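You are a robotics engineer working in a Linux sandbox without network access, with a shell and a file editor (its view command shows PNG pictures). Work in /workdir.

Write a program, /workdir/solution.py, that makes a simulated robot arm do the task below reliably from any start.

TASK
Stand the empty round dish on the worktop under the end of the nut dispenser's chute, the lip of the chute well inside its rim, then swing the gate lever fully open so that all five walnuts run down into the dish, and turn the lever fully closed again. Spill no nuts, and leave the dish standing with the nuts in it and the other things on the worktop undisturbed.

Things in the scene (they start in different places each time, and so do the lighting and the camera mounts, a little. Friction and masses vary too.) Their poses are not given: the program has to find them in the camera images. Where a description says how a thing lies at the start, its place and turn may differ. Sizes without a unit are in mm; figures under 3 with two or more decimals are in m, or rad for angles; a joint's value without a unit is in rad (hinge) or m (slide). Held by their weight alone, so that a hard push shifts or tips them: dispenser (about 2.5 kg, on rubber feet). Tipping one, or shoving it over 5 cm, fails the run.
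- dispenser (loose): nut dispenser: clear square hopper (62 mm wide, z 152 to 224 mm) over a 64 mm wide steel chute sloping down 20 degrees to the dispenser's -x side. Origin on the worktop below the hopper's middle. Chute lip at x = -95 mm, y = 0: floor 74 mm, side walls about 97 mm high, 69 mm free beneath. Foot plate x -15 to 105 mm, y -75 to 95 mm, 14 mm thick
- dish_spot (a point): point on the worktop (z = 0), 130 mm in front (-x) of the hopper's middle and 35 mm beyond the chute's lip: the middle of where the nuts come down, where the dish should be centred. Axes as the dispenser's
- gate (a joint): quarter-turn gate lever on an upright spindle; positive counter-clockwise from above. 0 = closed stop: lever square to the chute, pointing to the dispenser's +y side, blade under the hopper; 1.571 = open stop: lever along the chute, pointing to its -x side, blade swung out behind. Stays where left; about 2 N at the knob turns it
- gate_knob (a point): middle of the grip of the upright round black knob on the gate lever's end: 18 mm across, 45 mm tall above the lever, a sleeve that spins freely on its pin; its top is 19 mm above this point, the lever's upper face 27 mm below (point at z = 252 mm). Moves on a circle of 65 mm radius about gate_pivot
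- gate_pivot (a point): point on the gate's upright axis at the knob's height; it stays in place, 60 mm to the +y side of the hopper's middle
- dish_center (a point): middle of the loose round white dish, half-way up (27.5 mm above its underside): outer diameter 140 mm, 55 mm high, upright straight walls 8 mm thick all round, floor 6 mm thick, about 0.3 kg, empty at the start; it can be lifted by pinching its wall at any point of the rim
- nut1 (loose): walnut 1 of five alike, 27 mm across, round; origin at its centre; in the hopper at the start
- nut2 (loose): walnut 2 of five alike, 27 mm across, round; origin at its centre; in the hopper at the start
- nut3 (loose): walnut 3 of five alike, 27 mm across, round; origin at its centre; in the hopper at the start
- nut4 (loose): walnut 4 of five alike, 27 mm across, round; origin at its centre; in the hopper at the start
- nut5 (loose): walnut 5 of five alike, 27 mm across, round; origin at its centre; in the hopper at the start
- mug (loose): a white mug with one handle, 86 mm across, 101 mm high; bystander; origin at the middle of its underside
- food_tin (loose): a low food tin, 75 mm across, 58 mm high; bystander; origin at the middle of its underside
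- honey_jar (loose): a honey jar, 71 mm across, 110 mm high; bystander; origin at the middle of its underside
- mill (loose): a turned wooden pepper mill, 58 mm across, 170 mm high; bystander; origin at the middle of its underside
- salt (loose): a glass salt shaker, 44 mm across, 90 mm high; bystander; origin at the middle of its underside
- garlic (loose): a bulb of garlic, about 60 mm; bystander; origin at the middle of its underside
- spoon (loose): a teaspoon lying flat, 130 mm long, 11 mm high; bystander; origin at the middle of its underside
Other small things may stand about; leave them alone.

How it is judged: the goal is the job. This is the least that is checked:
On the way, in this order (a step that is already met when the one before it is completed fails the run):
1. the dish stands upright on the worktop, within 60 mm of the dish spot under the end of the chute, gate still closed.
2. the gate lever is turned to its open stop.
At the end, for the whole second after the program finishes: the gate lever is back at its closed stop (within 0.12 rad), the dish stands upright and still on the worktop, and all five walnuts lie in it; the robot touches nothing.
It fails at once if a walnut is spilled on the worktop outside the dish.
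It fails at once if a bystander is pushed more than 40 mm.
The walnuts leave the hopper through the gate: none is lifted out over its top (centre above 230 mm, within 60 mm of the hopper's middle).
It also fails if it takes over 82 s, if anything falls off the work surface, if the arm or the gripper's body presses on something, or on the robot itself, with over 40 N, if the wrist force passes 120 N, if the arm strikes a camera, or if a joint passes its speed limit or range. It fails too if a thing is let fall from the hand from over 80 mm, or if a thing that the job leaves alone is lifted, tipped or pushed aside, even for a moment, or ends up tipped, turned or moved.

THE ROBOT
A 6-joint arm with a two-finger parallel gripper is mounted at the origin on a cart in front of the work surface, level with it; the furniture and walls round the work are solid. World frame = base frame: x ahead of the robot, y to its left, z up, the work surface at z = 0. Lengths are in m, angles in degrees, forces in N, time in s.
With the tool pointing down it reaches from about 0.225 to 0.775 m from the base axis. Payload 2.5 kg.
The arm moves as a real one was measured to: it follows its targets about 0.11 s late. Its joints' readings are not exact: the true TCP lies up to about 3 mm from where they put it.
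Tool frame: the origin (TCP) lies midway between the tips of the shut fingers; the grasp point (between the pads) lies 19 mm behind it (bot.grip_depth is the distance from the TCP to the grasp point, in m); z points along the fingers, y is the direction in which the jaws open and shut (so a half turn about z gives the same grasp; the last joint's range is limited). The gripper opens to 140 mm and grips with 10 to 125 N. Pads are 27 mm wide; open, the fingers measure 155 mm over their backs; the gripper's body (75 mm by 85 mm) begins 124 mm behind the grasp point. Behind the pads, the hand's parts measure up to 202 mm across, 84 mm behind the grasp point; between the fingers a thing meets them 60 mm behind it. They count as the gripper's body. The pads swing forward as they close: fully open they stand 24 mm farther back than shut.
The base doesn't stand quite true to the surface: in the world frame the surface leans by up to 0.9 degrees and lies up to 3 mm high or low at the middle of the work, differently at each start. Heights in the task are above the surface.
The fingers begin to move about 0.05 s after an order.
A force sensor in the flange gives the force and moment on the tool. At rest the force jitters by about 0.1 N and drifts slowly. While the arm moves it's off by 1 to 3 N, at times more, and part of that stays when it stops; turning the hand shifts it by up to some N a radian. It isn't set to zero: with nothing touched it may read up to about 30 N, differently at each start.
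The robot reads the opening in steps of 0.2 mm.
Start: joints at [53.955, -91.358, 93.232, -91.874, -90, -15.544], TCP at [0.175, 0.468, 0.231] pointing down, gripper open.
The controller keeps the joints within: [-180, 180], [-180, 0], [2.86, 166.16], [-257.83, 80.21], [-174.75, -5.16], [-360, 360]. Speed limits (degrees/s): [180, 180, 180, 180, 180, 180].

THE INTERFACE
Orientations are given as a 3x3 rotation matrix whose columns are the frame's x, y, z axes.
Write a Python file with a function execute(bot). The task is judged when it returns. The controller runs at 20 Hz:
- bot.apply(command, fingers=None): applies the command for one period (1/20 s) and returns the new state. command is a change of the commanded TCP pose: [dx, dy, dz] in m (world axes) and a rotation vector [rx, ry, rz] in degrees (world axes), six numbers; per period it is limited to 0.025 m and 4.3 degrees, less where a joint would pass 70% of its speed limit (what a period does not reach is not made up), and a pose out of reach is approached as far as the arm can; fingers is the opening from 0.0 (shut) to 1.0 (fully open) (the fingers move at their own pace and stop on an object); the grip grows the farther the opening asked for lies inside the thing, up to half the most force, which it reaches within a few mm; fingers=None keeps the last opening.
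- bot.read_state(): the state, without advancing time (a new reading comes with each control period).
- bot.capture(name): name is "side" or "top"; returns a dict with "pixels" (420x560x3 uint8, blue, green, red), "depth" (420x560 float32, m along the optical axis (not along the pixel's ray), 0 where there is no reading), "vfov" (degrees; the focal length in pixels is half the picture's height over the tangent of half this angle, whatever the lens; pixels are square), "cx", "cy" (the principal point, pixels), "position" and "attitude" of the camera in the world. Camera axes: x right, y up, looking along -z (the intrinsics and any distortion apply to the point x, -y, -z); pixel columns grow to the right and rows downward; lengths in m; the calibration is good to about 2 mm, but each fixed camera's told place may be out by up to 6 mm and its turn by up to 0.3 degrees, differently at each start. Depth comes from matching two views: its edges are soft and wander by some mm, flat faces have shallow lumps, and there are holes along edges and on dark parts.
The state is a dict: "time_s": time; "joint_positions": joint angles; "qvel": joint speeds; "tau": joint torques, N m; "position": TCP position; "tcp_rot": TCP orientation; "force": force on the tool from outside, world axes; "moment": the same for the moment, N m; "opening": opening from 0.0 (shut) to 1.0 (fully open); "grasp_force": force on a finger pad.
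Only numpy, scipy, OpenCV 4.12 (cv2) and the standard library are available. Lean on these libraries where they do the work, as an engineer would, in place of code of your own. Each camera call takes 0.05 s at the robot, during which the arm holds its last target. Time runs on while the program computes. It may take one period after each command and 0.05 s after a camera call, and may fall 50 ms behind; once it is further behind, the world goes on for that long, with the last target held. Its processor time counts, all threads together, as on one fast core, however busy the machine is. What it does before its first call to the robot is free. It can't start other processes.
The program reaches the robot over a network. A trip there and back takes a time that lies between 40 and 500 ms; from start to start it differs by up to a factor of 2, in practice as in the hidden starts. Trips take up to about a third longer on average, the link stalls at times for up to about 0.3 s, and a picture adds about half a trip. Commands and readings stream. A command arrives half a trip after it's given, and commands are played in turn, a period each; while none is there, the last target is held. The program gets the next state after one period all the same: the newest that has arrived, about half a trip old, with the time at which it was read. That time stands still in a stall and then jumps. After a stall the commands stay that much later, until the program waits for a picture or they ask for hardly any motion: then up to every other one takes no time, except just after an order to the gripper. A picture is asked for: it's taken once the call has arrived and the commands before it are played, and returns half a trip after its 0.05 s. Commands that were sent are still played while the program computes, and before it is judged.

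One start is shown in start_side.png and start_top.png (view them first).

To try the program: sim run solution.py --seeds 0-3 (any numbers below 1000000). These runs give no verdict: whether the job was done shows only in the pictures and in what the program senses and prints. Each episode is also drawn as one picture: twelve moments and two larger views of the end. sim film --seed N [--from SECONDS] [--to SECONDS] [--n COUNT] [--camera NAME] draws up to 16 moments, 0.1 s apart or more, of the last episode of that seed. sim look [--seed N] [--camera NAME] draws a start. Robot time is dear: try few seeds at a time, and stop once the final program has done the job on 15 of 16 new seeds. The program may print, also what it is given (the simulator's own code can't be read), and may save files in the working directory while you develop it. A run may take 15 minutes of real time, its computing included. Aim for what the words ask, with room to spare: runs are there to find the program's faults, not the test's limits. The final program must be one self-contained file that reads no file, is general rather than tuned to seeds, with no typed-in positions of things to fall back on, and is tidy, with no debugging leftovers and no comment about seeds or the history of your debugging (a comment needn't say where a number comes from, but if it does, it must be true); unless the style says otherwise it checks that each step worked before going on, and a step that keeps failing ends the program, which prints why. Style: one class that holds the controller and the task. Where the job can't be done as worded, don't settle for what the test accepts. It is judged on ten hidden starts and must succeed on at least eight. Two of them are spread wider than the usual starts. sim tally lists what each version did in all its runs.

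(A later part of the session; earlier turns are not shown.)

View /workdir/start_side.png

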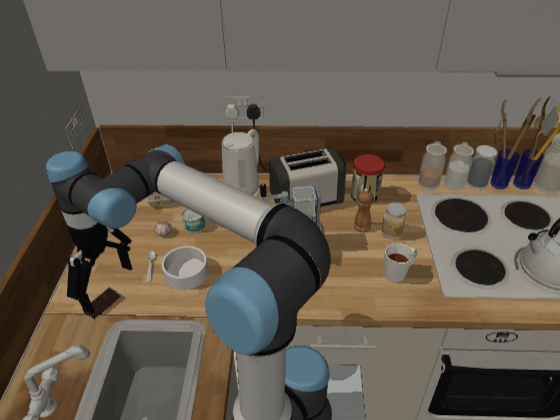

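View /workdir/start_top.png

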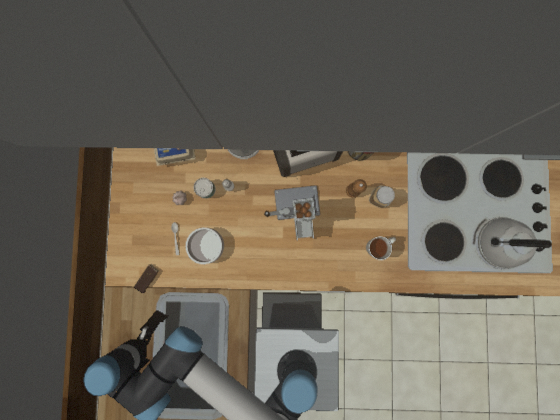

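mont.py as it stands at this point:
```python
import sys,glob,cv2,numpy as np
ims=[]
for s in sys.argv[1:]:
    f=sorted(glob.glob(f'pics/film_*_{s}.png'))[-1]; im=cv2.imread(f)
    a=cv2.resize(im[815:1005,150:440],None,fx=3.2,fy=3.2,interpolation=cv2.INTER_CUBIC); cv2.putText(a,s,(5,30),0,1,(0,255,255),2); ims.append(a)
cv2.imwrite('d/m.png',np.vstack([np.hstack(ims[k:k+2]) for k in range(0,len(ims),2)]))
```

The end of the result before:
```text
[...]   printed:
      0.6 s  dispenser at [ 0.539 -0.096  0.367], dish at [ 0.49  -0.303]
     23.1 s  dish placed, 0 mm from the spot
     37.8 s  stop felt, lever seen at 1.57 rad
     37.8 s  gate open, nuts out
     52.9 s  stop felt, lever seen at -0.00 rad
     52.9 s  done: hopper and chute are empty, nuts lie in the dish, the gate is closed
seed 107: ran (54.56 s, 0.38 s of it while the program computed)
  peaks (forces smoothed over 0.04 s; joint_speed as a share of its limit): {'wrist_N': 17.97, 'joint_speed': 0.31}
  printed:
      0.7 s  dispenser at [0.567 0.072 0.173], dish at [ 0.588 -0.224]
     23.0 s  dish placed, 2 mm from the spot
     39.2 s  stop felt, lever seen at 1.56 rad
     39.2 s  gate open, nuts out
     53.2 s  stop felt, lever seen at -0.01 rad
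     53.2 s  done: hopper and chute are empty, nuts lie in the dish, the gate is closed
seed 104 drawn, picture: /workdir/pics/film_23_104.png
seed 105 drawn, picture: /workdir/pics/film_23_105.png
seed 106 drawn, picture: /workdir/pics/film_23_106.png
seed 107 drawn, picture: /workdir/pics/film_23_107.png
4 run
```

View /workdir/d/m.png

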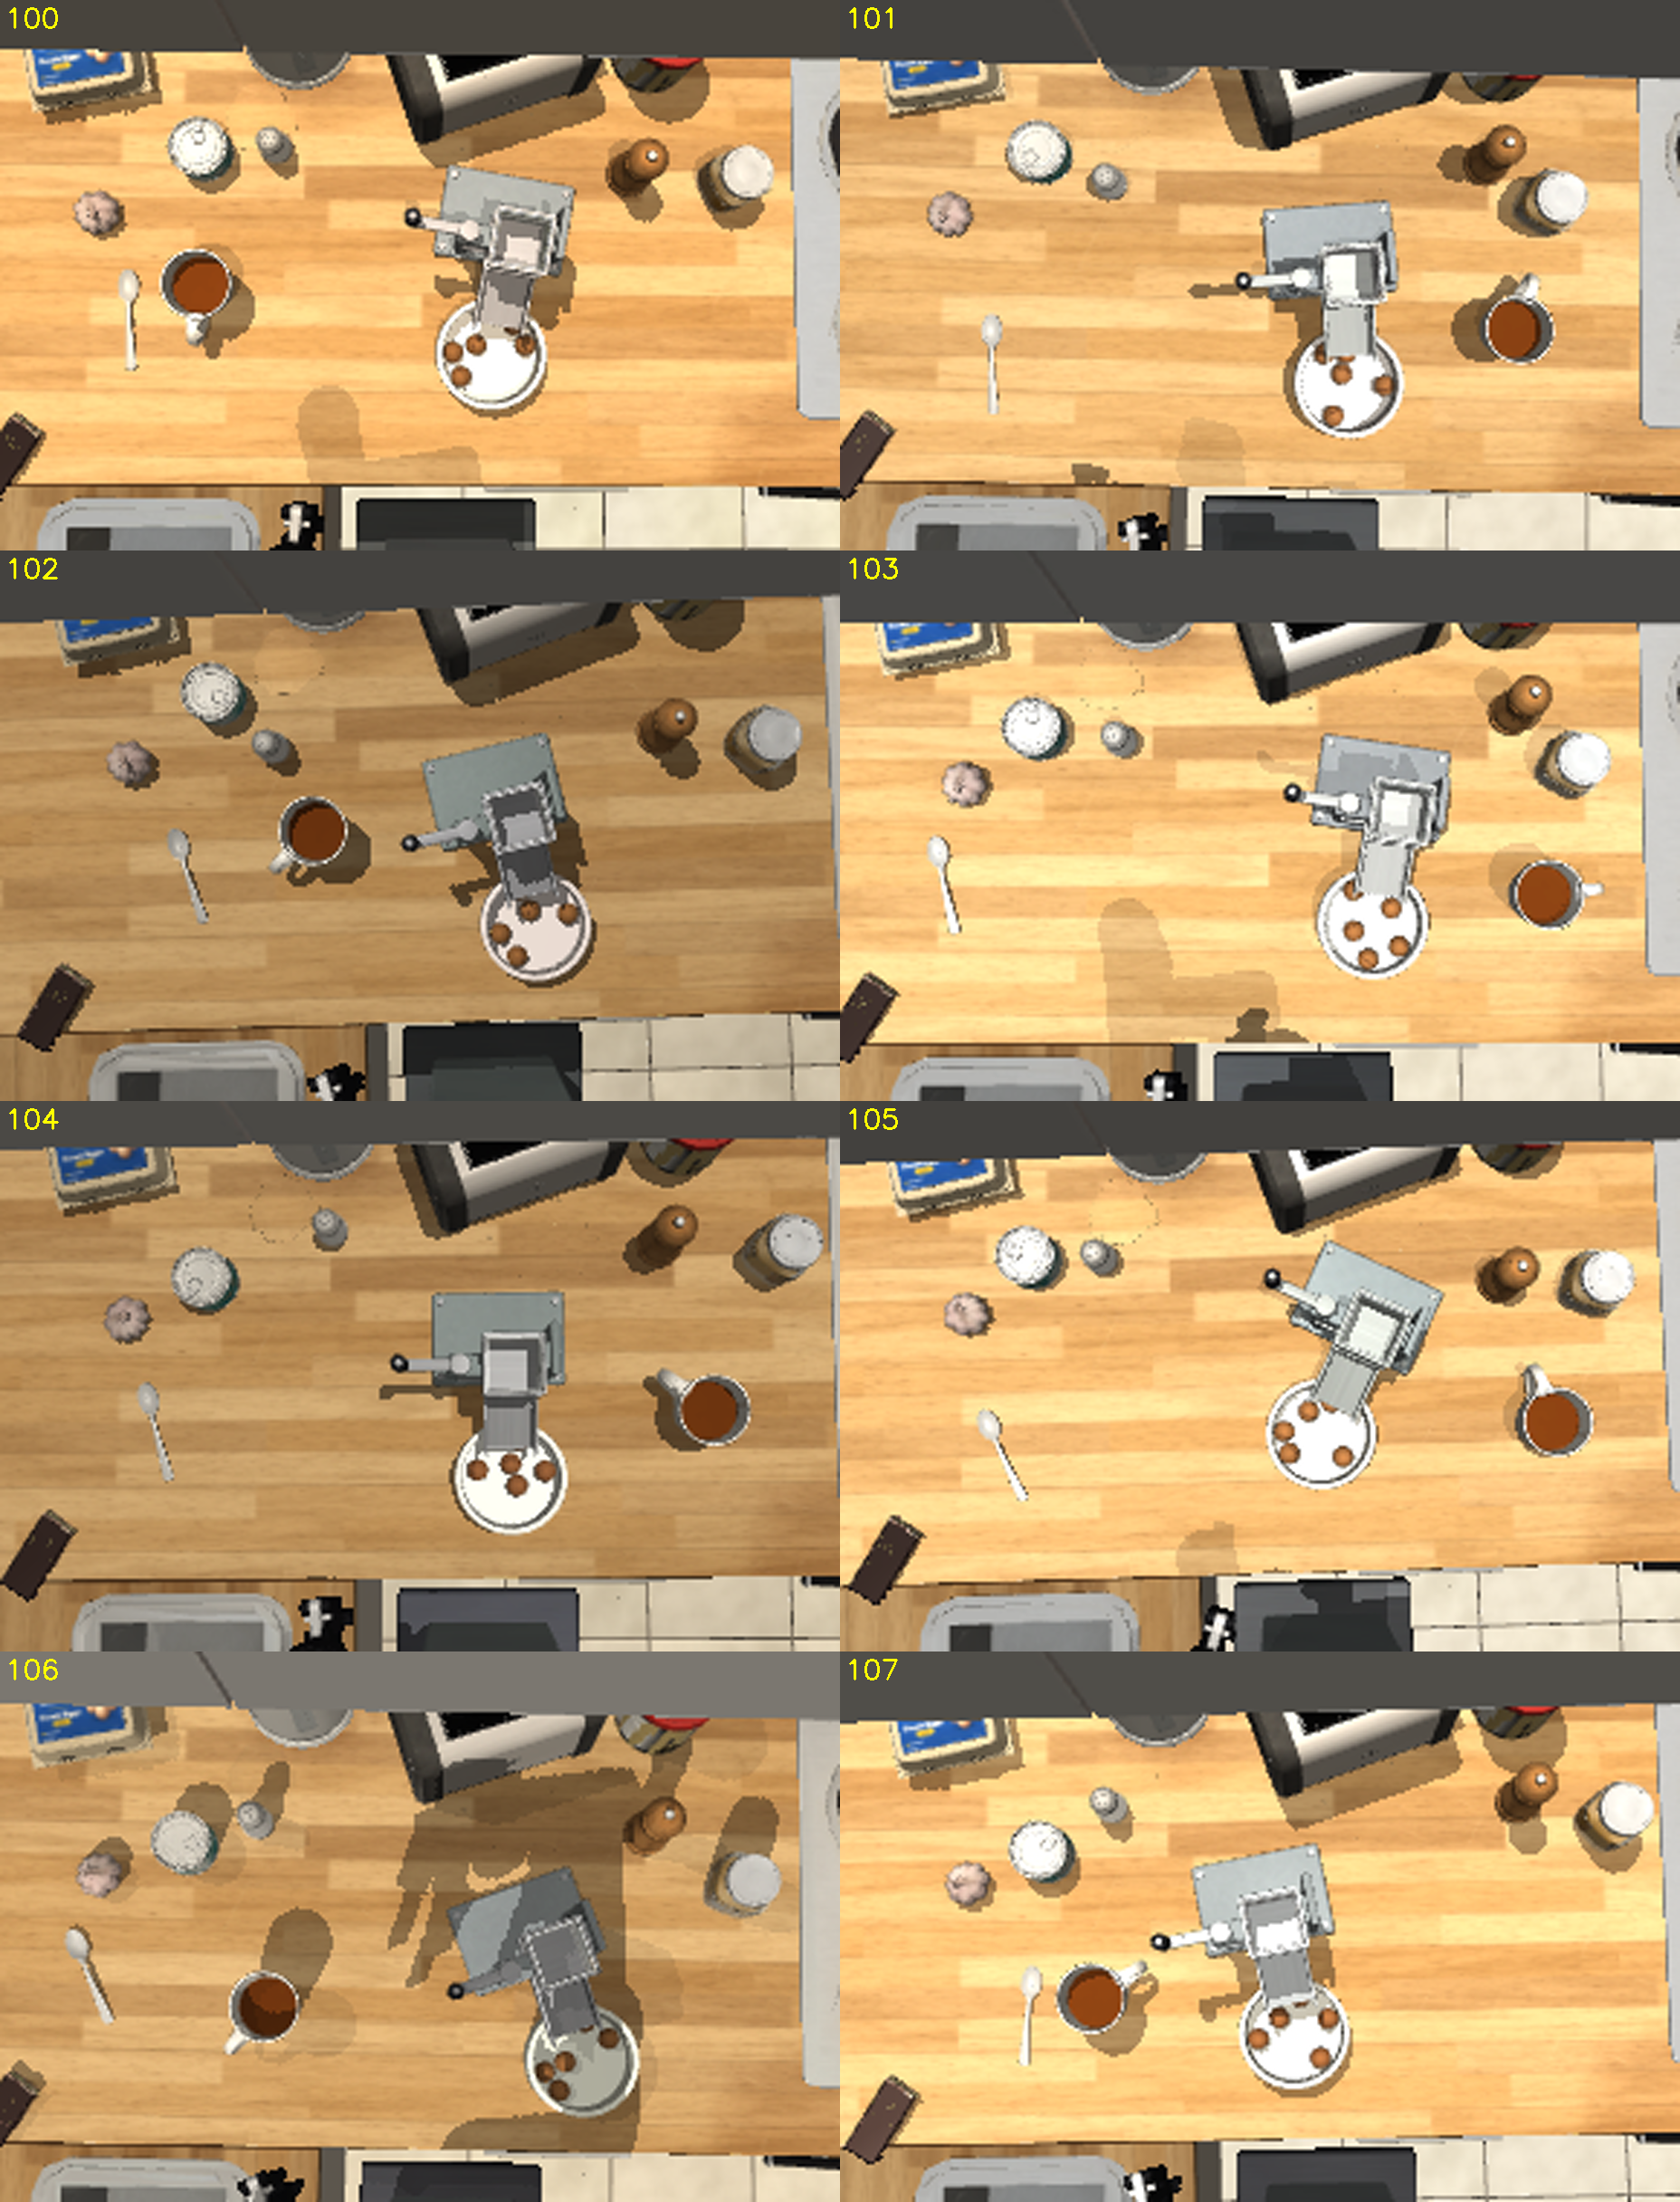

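```bash
cd /workdir; for s in 102 104; do sim film --seed $s --from 36 --to 55 --n 16 --camera side; done; for s in $(seq 200 247); do sim look --seed $s --camera top; done | awk '{print $2}' > d/looks.txt
python3 - <<'E'
import cv2,numpy as np
ims=[]
for k,f in enumerate(open('d/looks.txt').read().split()):
    a=cv2.imread(f)[128:308,125:445].copy();cv2.putText(a,str(200+k),(2,12),0,.45,(0,255,255));ims.append(a)
cv2.imwrite('d/m.png',np.vstack([np.hstack(ims[k:k+6]) for k in range(0,48,6)]))
E
```

View /workdir/d/m.png

```text
picture: /workdir/pics/part_0_102.png
picture: /workdir/pics/part_1_104.png
```

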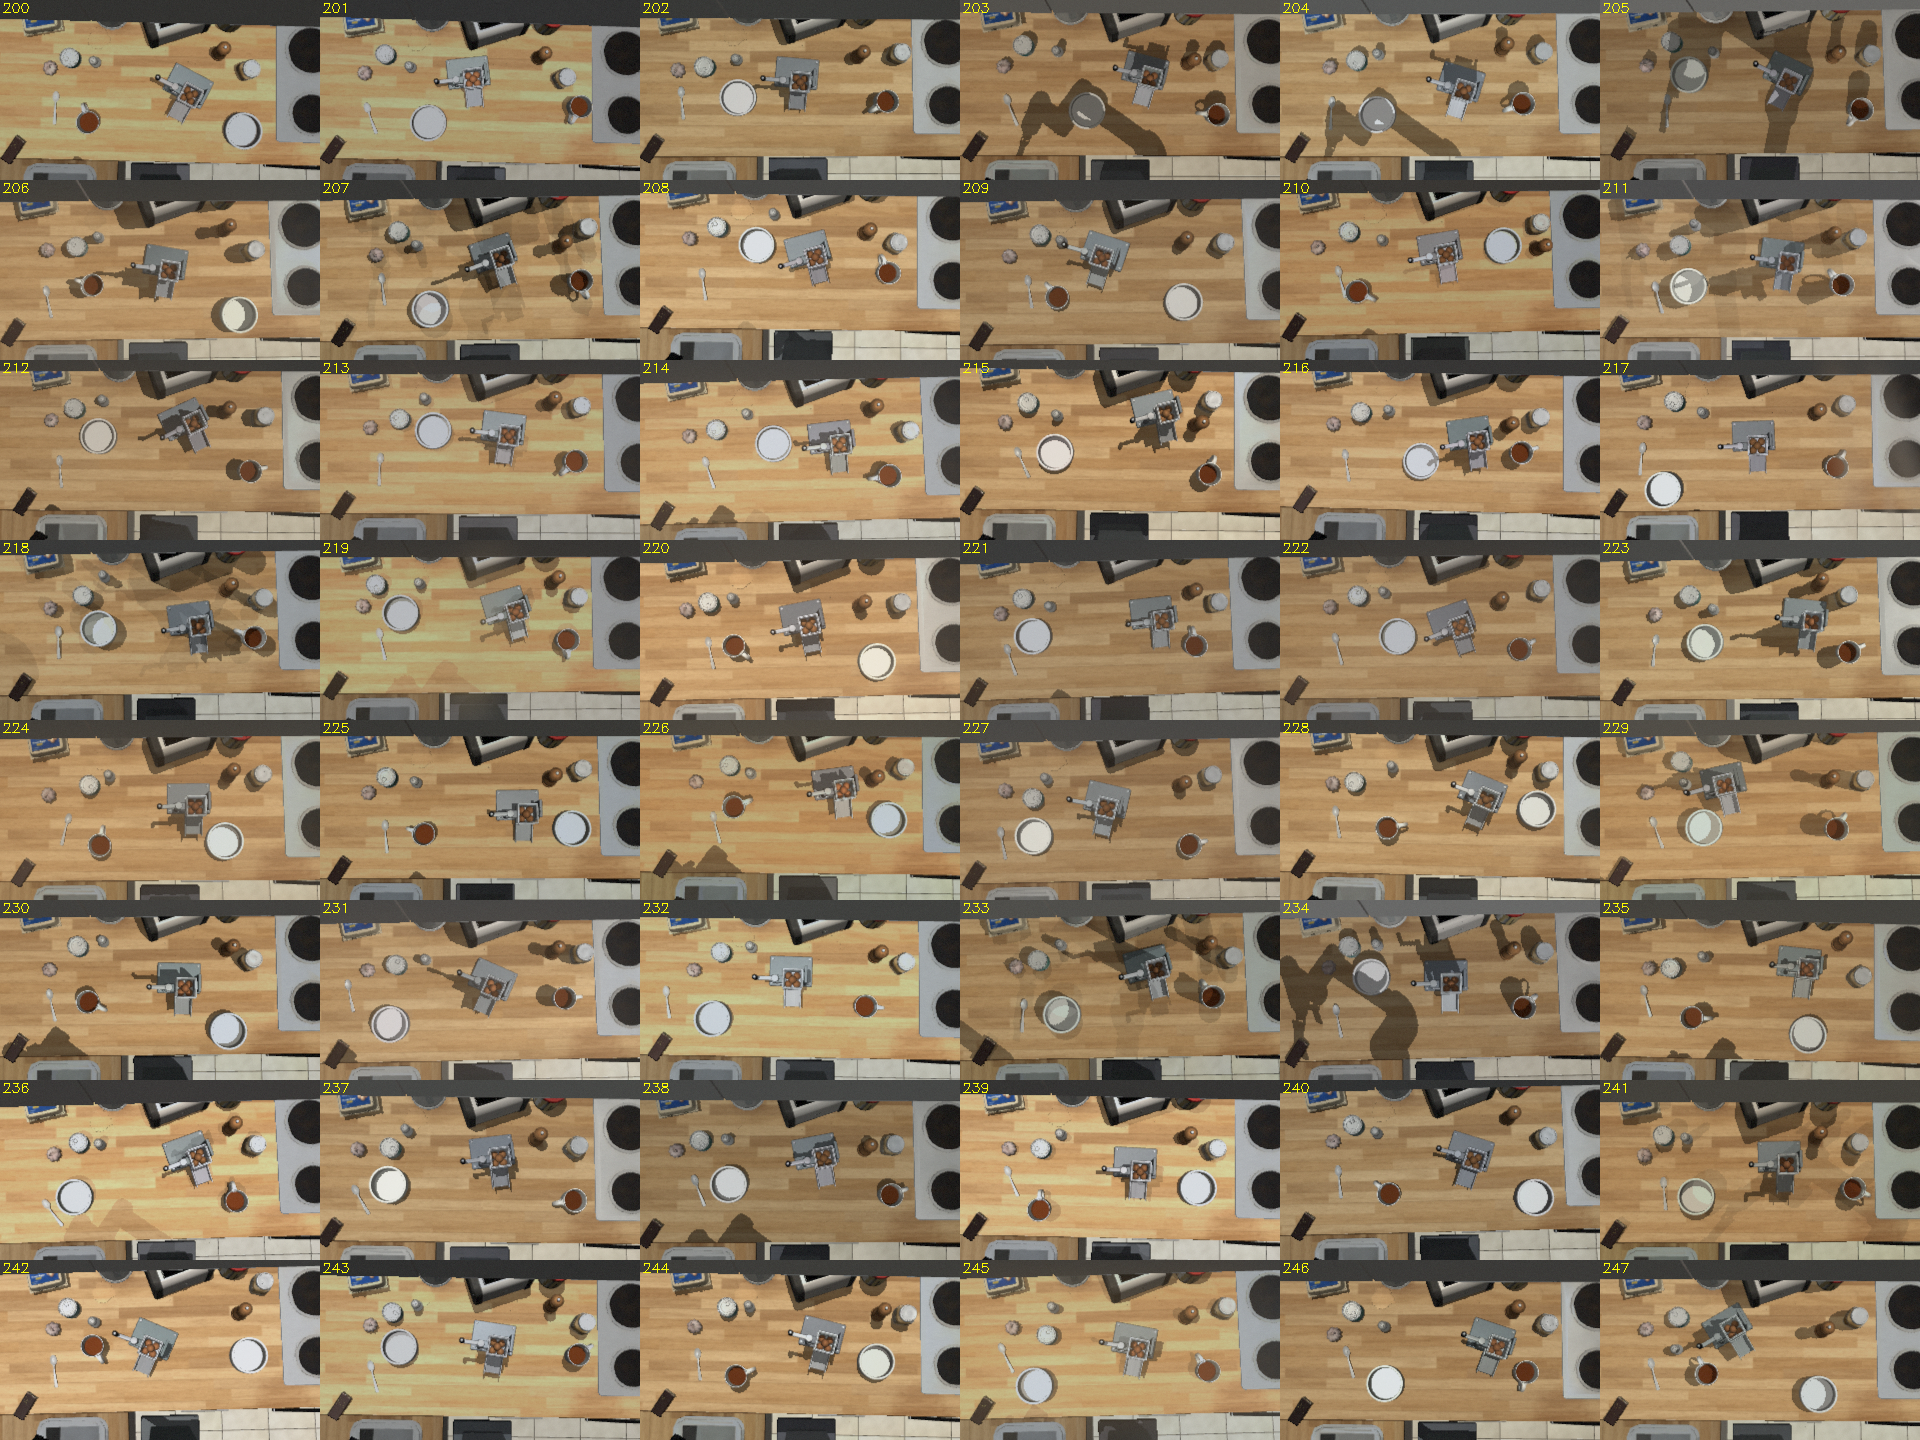

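```bash
cd /workdir; for s in 205 208 210 212 215 224 229 247; do sim run solution.py --seeds $s | grep -v -e printed -e drawn -e '^1 run'; done; python3 mont.py 205 208 210 212 215 224 229 247; sim tally
```

View /workdir/d/m.png

View /workdir/pics/part_0_102.png

```text
seed 205: ran (55.88 s, 0.37 s of it while the program computed)
  peaks (forces smoothed over 0.04 s; joint_speed as a share of its limit): {'wrist_N': 16.13, 'joint_speed': 0.26}
      0.7 s  dispenser at [ 0.567 -0.042 -0.46 ], dish at [0.606 0.326]
     22.4 s  dish placed, 2 mm from the spot
     38.5 s  stop felt, lever seen at 1.57 rad
     38.5 s  gate open, nuts out
     54.5 s  stop felt, lever seen at -0.05 rad
     54.5 s  done: hopper and chute are empty, nuts lie in the dish, the gate is closed
seed 208: ran (55.83 s, 0.37 s of it while the program computed)
  peaks (forces smoothed over 0.04 s; joint_speed as a share of its limit): {'wrist_N': 13.63, 'joint_speed': 0.28}
      0.7 s  dispenser at [ 0.58  -0.009  0.279], dish at [0.633 0.212]
     24.4 s  dish placed, 1 mm from the spot
     39.6 s  stop felt, lever seen at 1.60 rad
     39.6 s  gate open, nuts out
     54.5 s  stop felt, lever seen at -0.01 rad
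     54.5 s  done: hopper and chute are empty, nuts lie in the dish, the gate is closed
seed 210: ran (55.01 s, 0.33 s of it while the program computed)
  peaks (forces smoothed over 0.04 s; joint_speed as a share of its limit): {'wrist_N': 15.29, 'joint_speed': 0.31}
      0.9 s  dispenser at [ 0.592 -0.007  0.163], dish at [ 0.637 -0.24 ]
     23.2 s  dish placed, 2 mm from the spot
     38.9 s  stop felt, lever seen at 1.57 rad
     38.9 s  gate open, nuts out
     53.6 s  stop felt, lever seen at -0.02 rad
     53.6 s  done: hopper and chute are empty, nuts lie in the dish, the gate is closed
seed 212: ran (54.92 s, 0.38 s of it while the program computed)
  peaks (forces smoothed over 0.04 s; joint_speed as a share of its limit): {'wrist_N': 17.04, 'joint_speed': 0.37}
      0.7 s  dispenser at [ 0.631 -0.059  0.456], dish at [0.595 0.301]
     23.5 s  dish placed, 1 mm from the spot
     38.1 s  stop felt, lever seen at 1.58 rad
     38.1 s  gate open, nuts out
     53.5 s  stop felt, lever seen at -0.02 rad
     53.5 s  done: hopper and chute are empty, nuts lie in the dish, the gate is closed
seed 215: ran (56.37 s, 0.4 s of it while the program computed)
  peaks (forces smoothed over 0.04 s; joint_speed as a share of its limit): {'wrist_N': 9.73, 'joint_speed': 0.35}
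      0.6 s  dispenser at [ 0.66  -0.129  0.264], dish at [0.524 0.274]
     23.4 s  dish placed, 2 mm from the spot
     39.0 s  stop felt, lever seen at 1.57 rad
     39.0 s  gate open, nuts out
     55.0 s  stop felt, lever seen at -0.03 rad
     55.0 s  done: hopper and chute are empty, nuts lie in the dish, the gate is closed
seed 224: ran (54.76 s, 0.31 s of it while the program computed)
  peaks (forces smoothed over 0.04 s; joint_speed as a share of its limit): {'wrist_N': 9.07, 'joint_speed': 0.29}
      0.6 s  dispenser at [ 0.57  -0.063  0.016], dish at [ 0.449 -0.186]
     23.2 s  dish placed, 1 mm from the spot
     39.6 s  stop felt, lever seen at 1.60 rad
     39.6 s  gate open, nuts out
     53.4 s  stop felt, lever seen at -0.04 rad
     53.4 s  done: hopper and chute are empty, nuts lie in the dish, the gate is closed
seed 229: ran (53.57 s, 0.3 s of it while the program computed)
  peaks (forces smoothed over 0.04 s; joint_speed as a share of its limit): {'wrist_N': 8.0, 'joint_speed': 0.37}
      0.5 s  dispenser at [0.635 0.179 0.207], dish at [0.494 0.269]
     21.4 s  dish placed, 1 mm from the spot
     37.6 s  stop felt, lever seen at 1.57 rad
     37.6 s  gate open, nuts out
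     52.2 s  stop felt, lever seen at 0.02 rad
     52.2 s  done: hopper and chute are empty, nuts lie in the dish, the gate is closed
seed 247: ran (52.72 s, 0.33 s of it while the program computed)
  peaks (forces smoothed over 0.04 s; joint_speed as a share of its limit): {'wrist_N': 10.95, 'joint_speed': 0.38}
      0.5 s  dispenser at [0.633 0.135 0.549], dish at [ 0.401 -0.187]
     22.0 s  dish placed, 2 mm from the spot
     36.7 s  stop felt, lever seen at 1.59 rad
     36.7 s  gate open, nuts out
     51.4 s  stop felt, lever seen at -0.02 rad
     51.4 s  done: hopper and chute are empty, nuts lie in the dish, the gate is closed
version 1, cap.py: 2 runs, on seeds 0-1; peak wrist force 0 N, highest fall 0 mm, largest shift of a thing to be left alone 0 mm
version 2, cap.py: 8 runs, on seeds 3,8,11-12,14,18-20; peak wrist force 0 N, highest fall 0 mm, largest shift of a thing to be left alone 1 mm
version 3, dev.py: 1 runs, on seeds 1; peak wrist force 15 N, highest fall 55 mm, largest shift of a thing to be left alone 0 mm
version 4, dev.py: 3 runs, on seeds 11,18-19; peak wrist force 22 N, highest fall 56 mm, largest shift of a thing to be left alone 0 mm
version 5, dev.py: 1 runs, on seeds 14; peak wrist force 22 N, highest fall 49 mm, largest shift of a thing to be left alone 0 mm
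version 6, solution.py as it stands: 16 runs, on seeds 100-107,205,208,210,212,215,224,229,247; peak wrist force 18 N, highest fall 56 mm, largest shift of a thing to be left alone 0 mm
```

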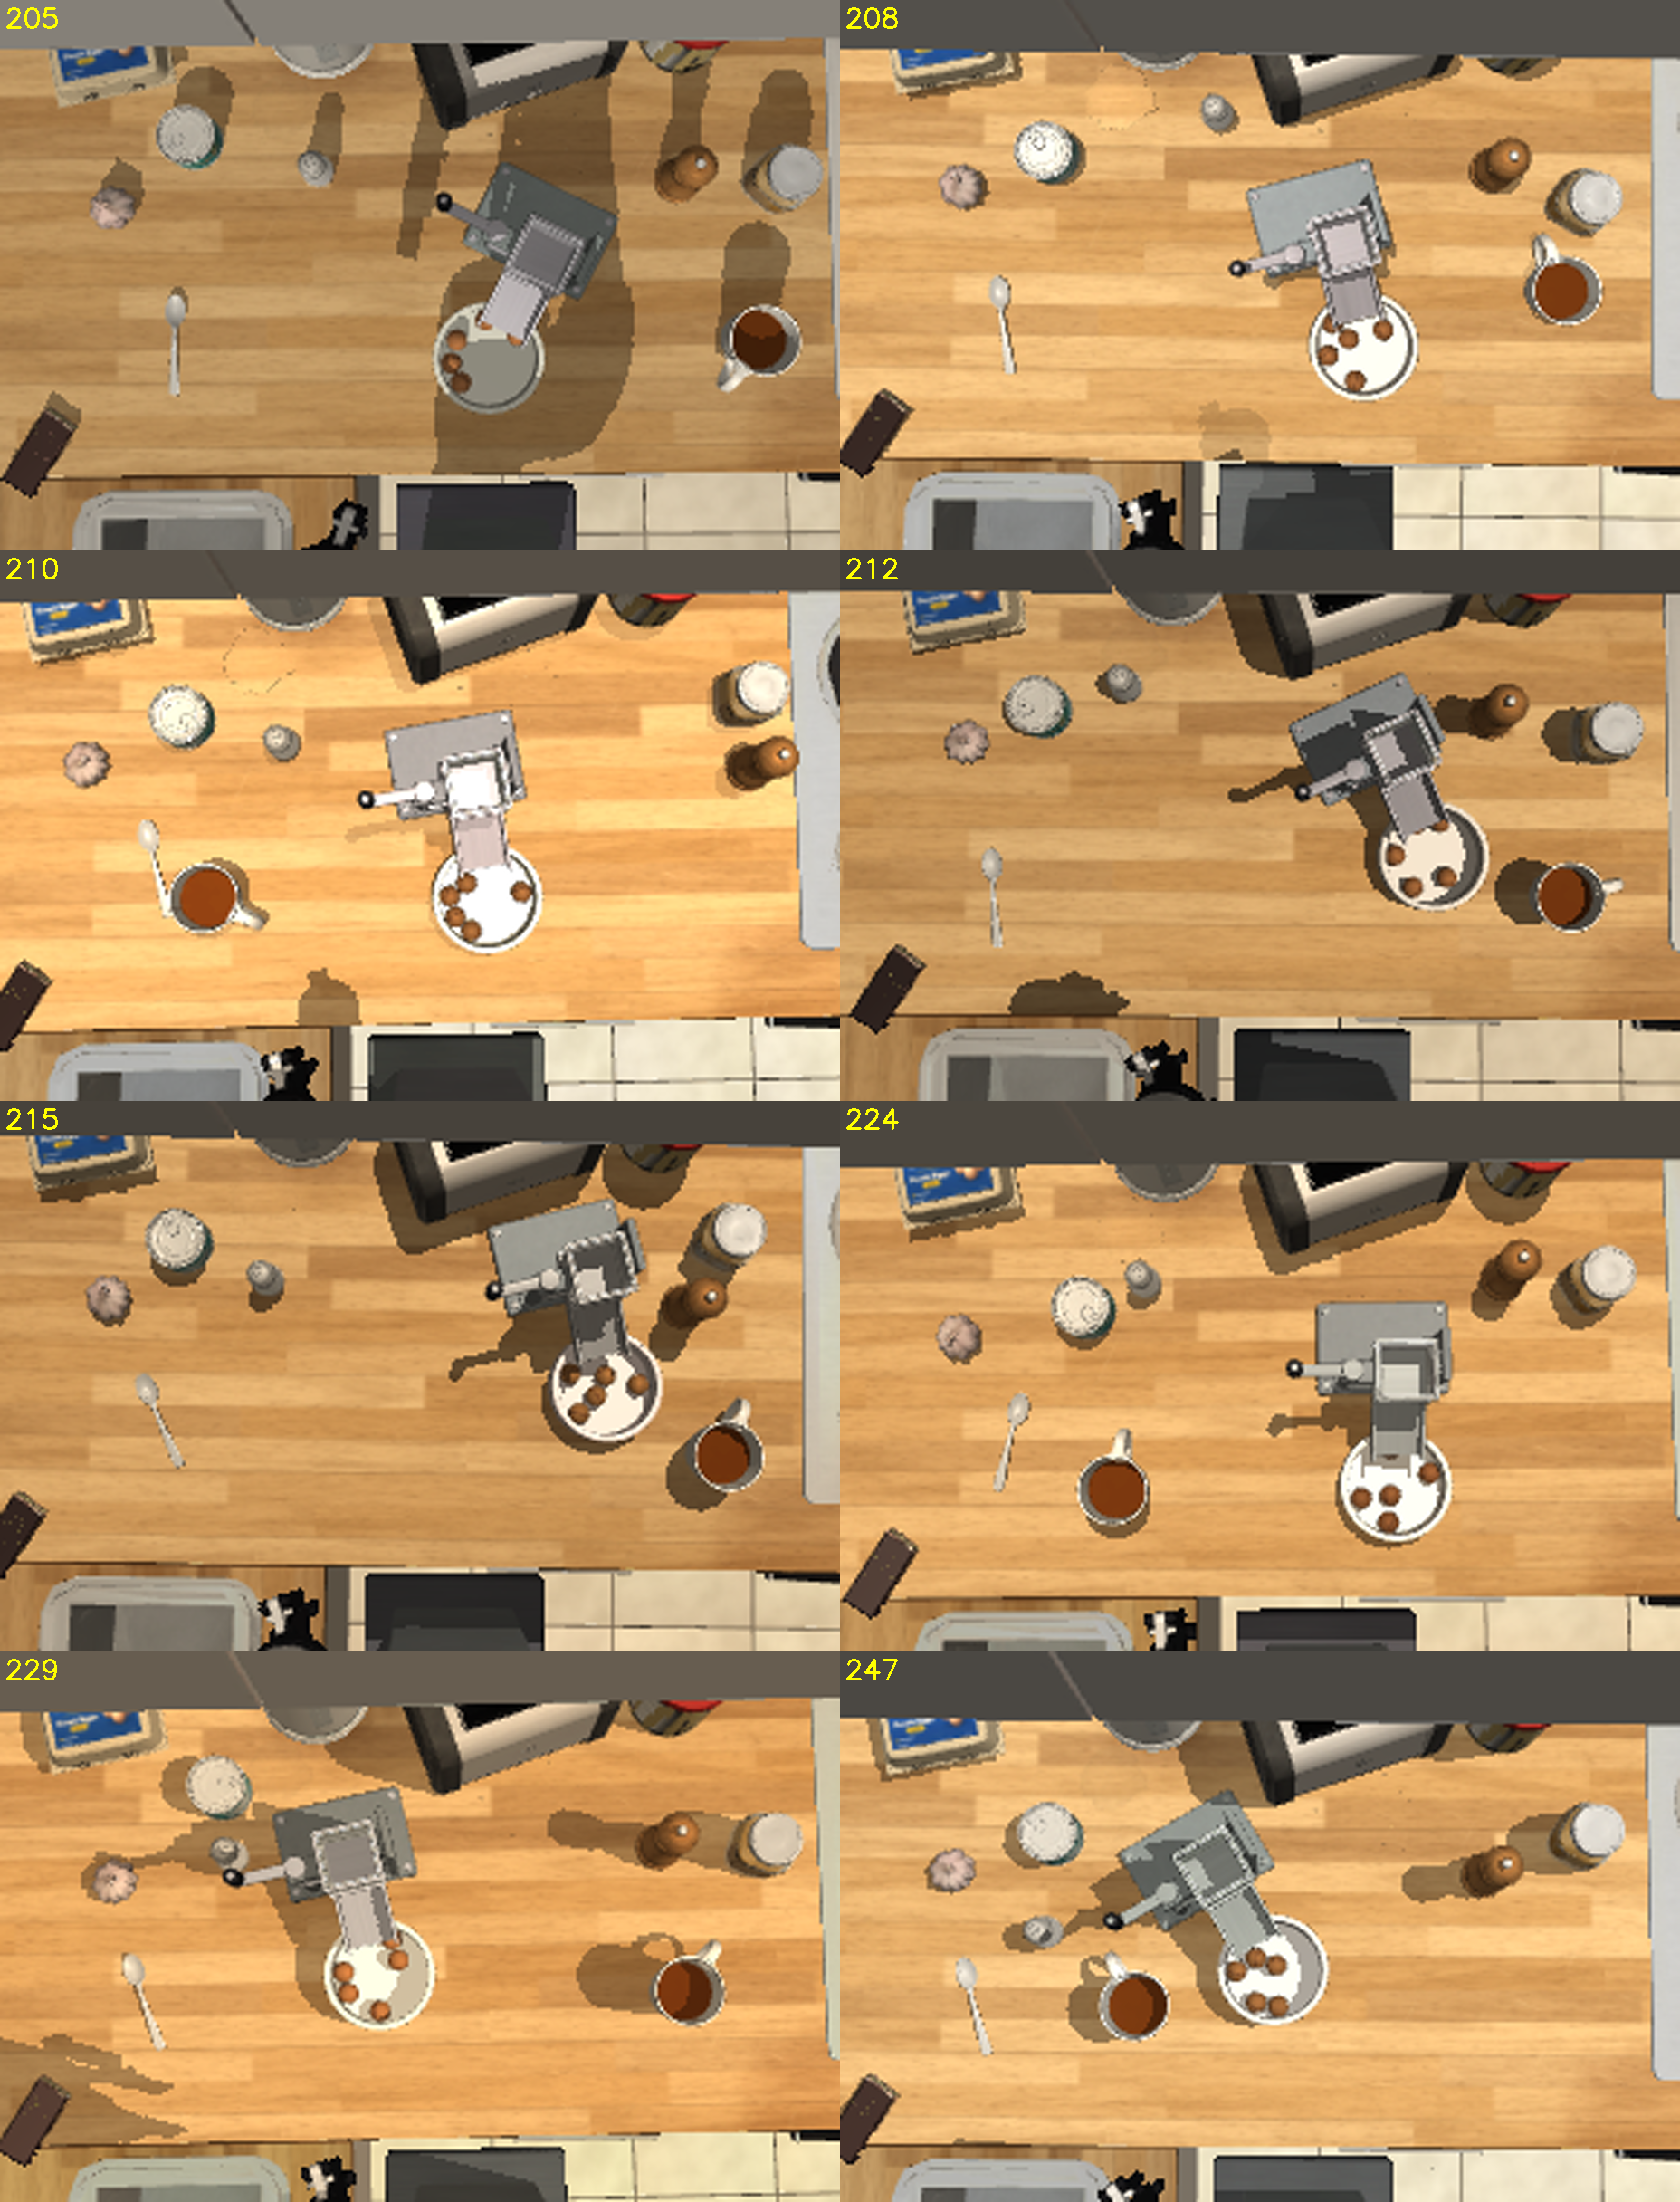

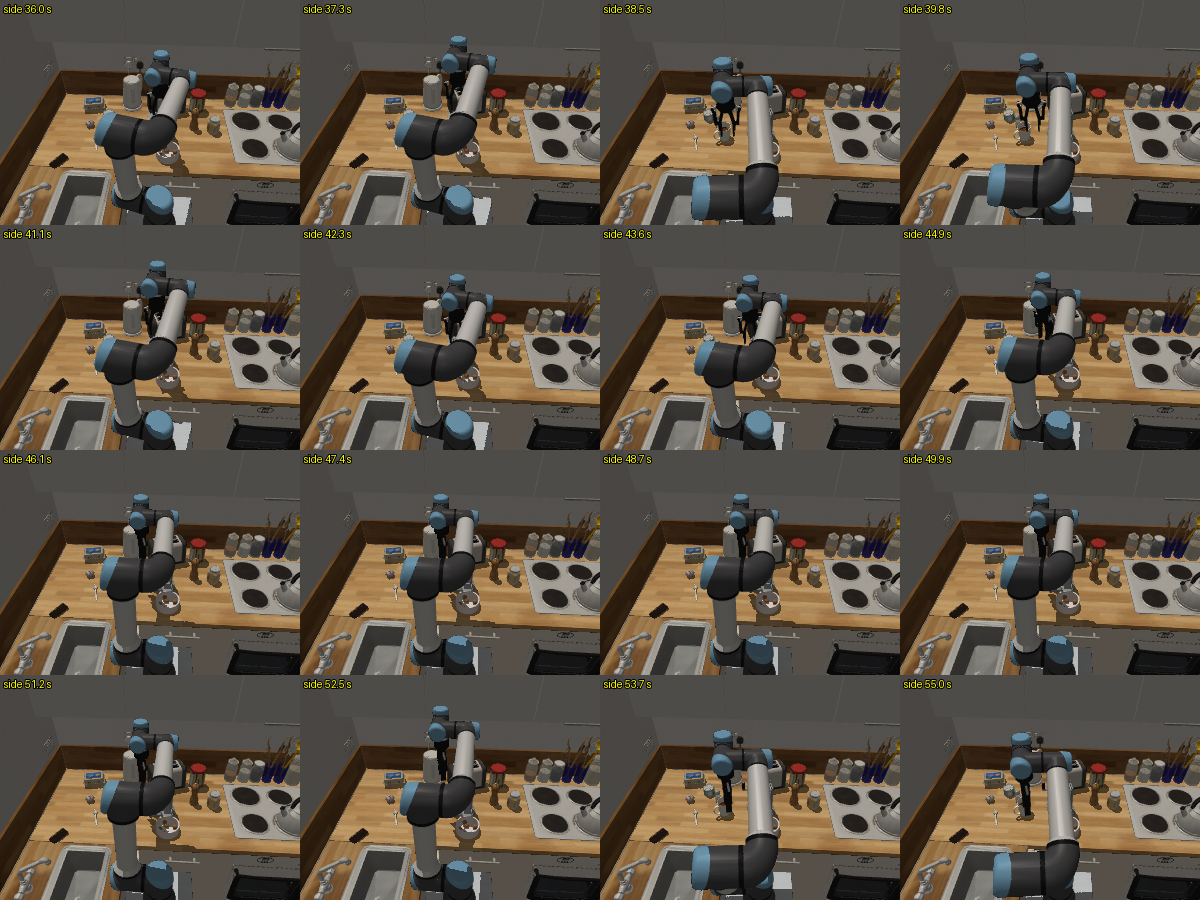

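```bash
cd /workdir; for s in 102 104 212; do sim film --seed $s --from 48 --to 48.1 --n 1 --camera side; done | awk '{print $2}' > d/l.txt; python3 - <<'E'
import cv2,numpy as np
o=[]
for f in open('d/l.txt').read().split():
    a=cv2.imread(f);print(a.shape);h=a.shape[0];w=h*4//3
    o.append(cv2.resize(a[int(.52*h):int(.78*h),int(.47*w):int(.68*w)],(640,600),interpolation=cv2.INTER_CUBIC))
cv2.imwrite('d/m.png',cv2.convertScaleAbs(np.hstack(o),alpha=1.4))
E
rm -f dev.py; grep -n -i -e seed -e debug -e pickle solution.py; awk 'length>100' solution.py
```

View /workdir/d/m.png

```text
(450, 1200, 3)
(450, 1200, 3)
(450, 1200, 3)
            options.append((min(rooms) >= TIGHT, sum(rooms) - 0.004 * (abs(way) + abs(side)), stage))
```

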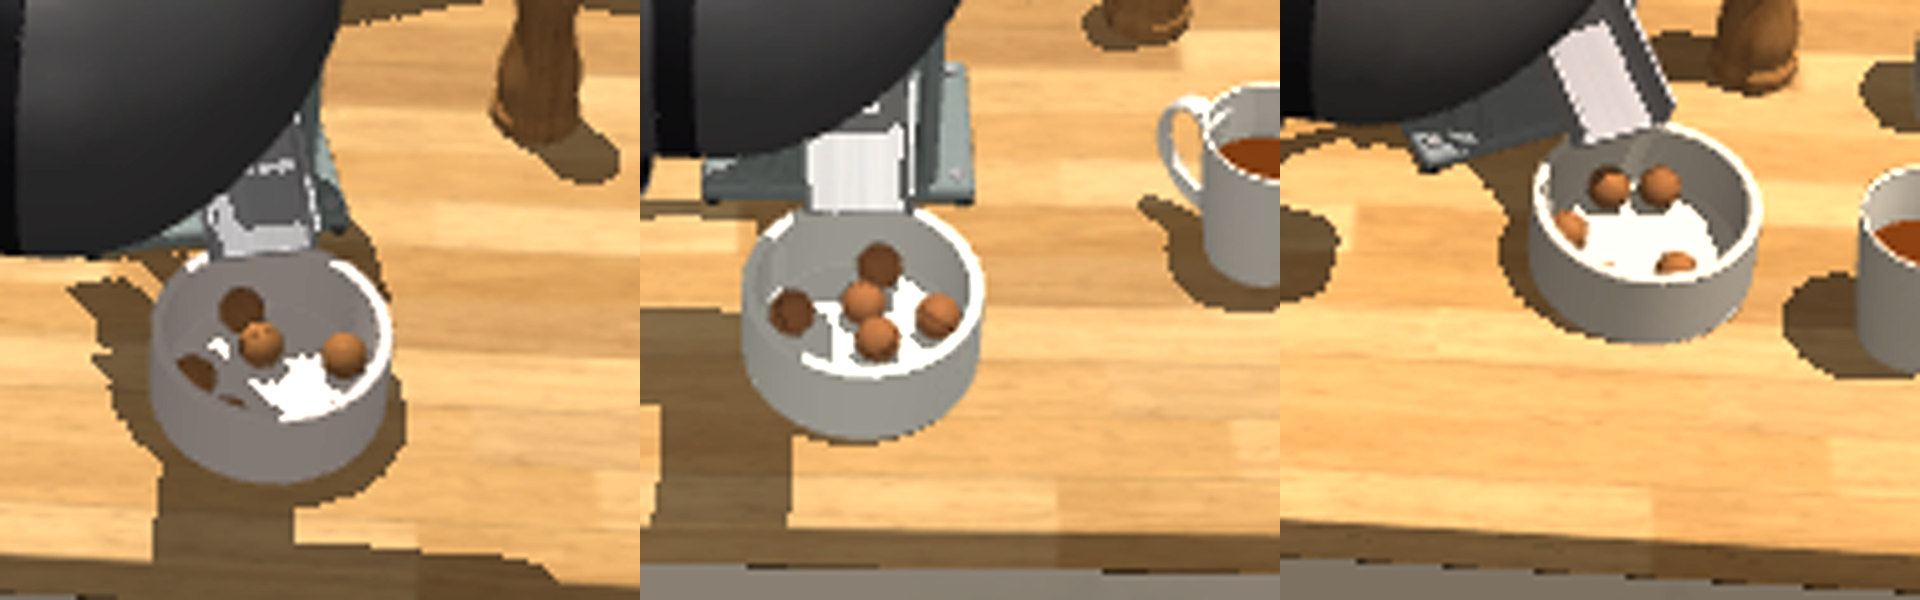

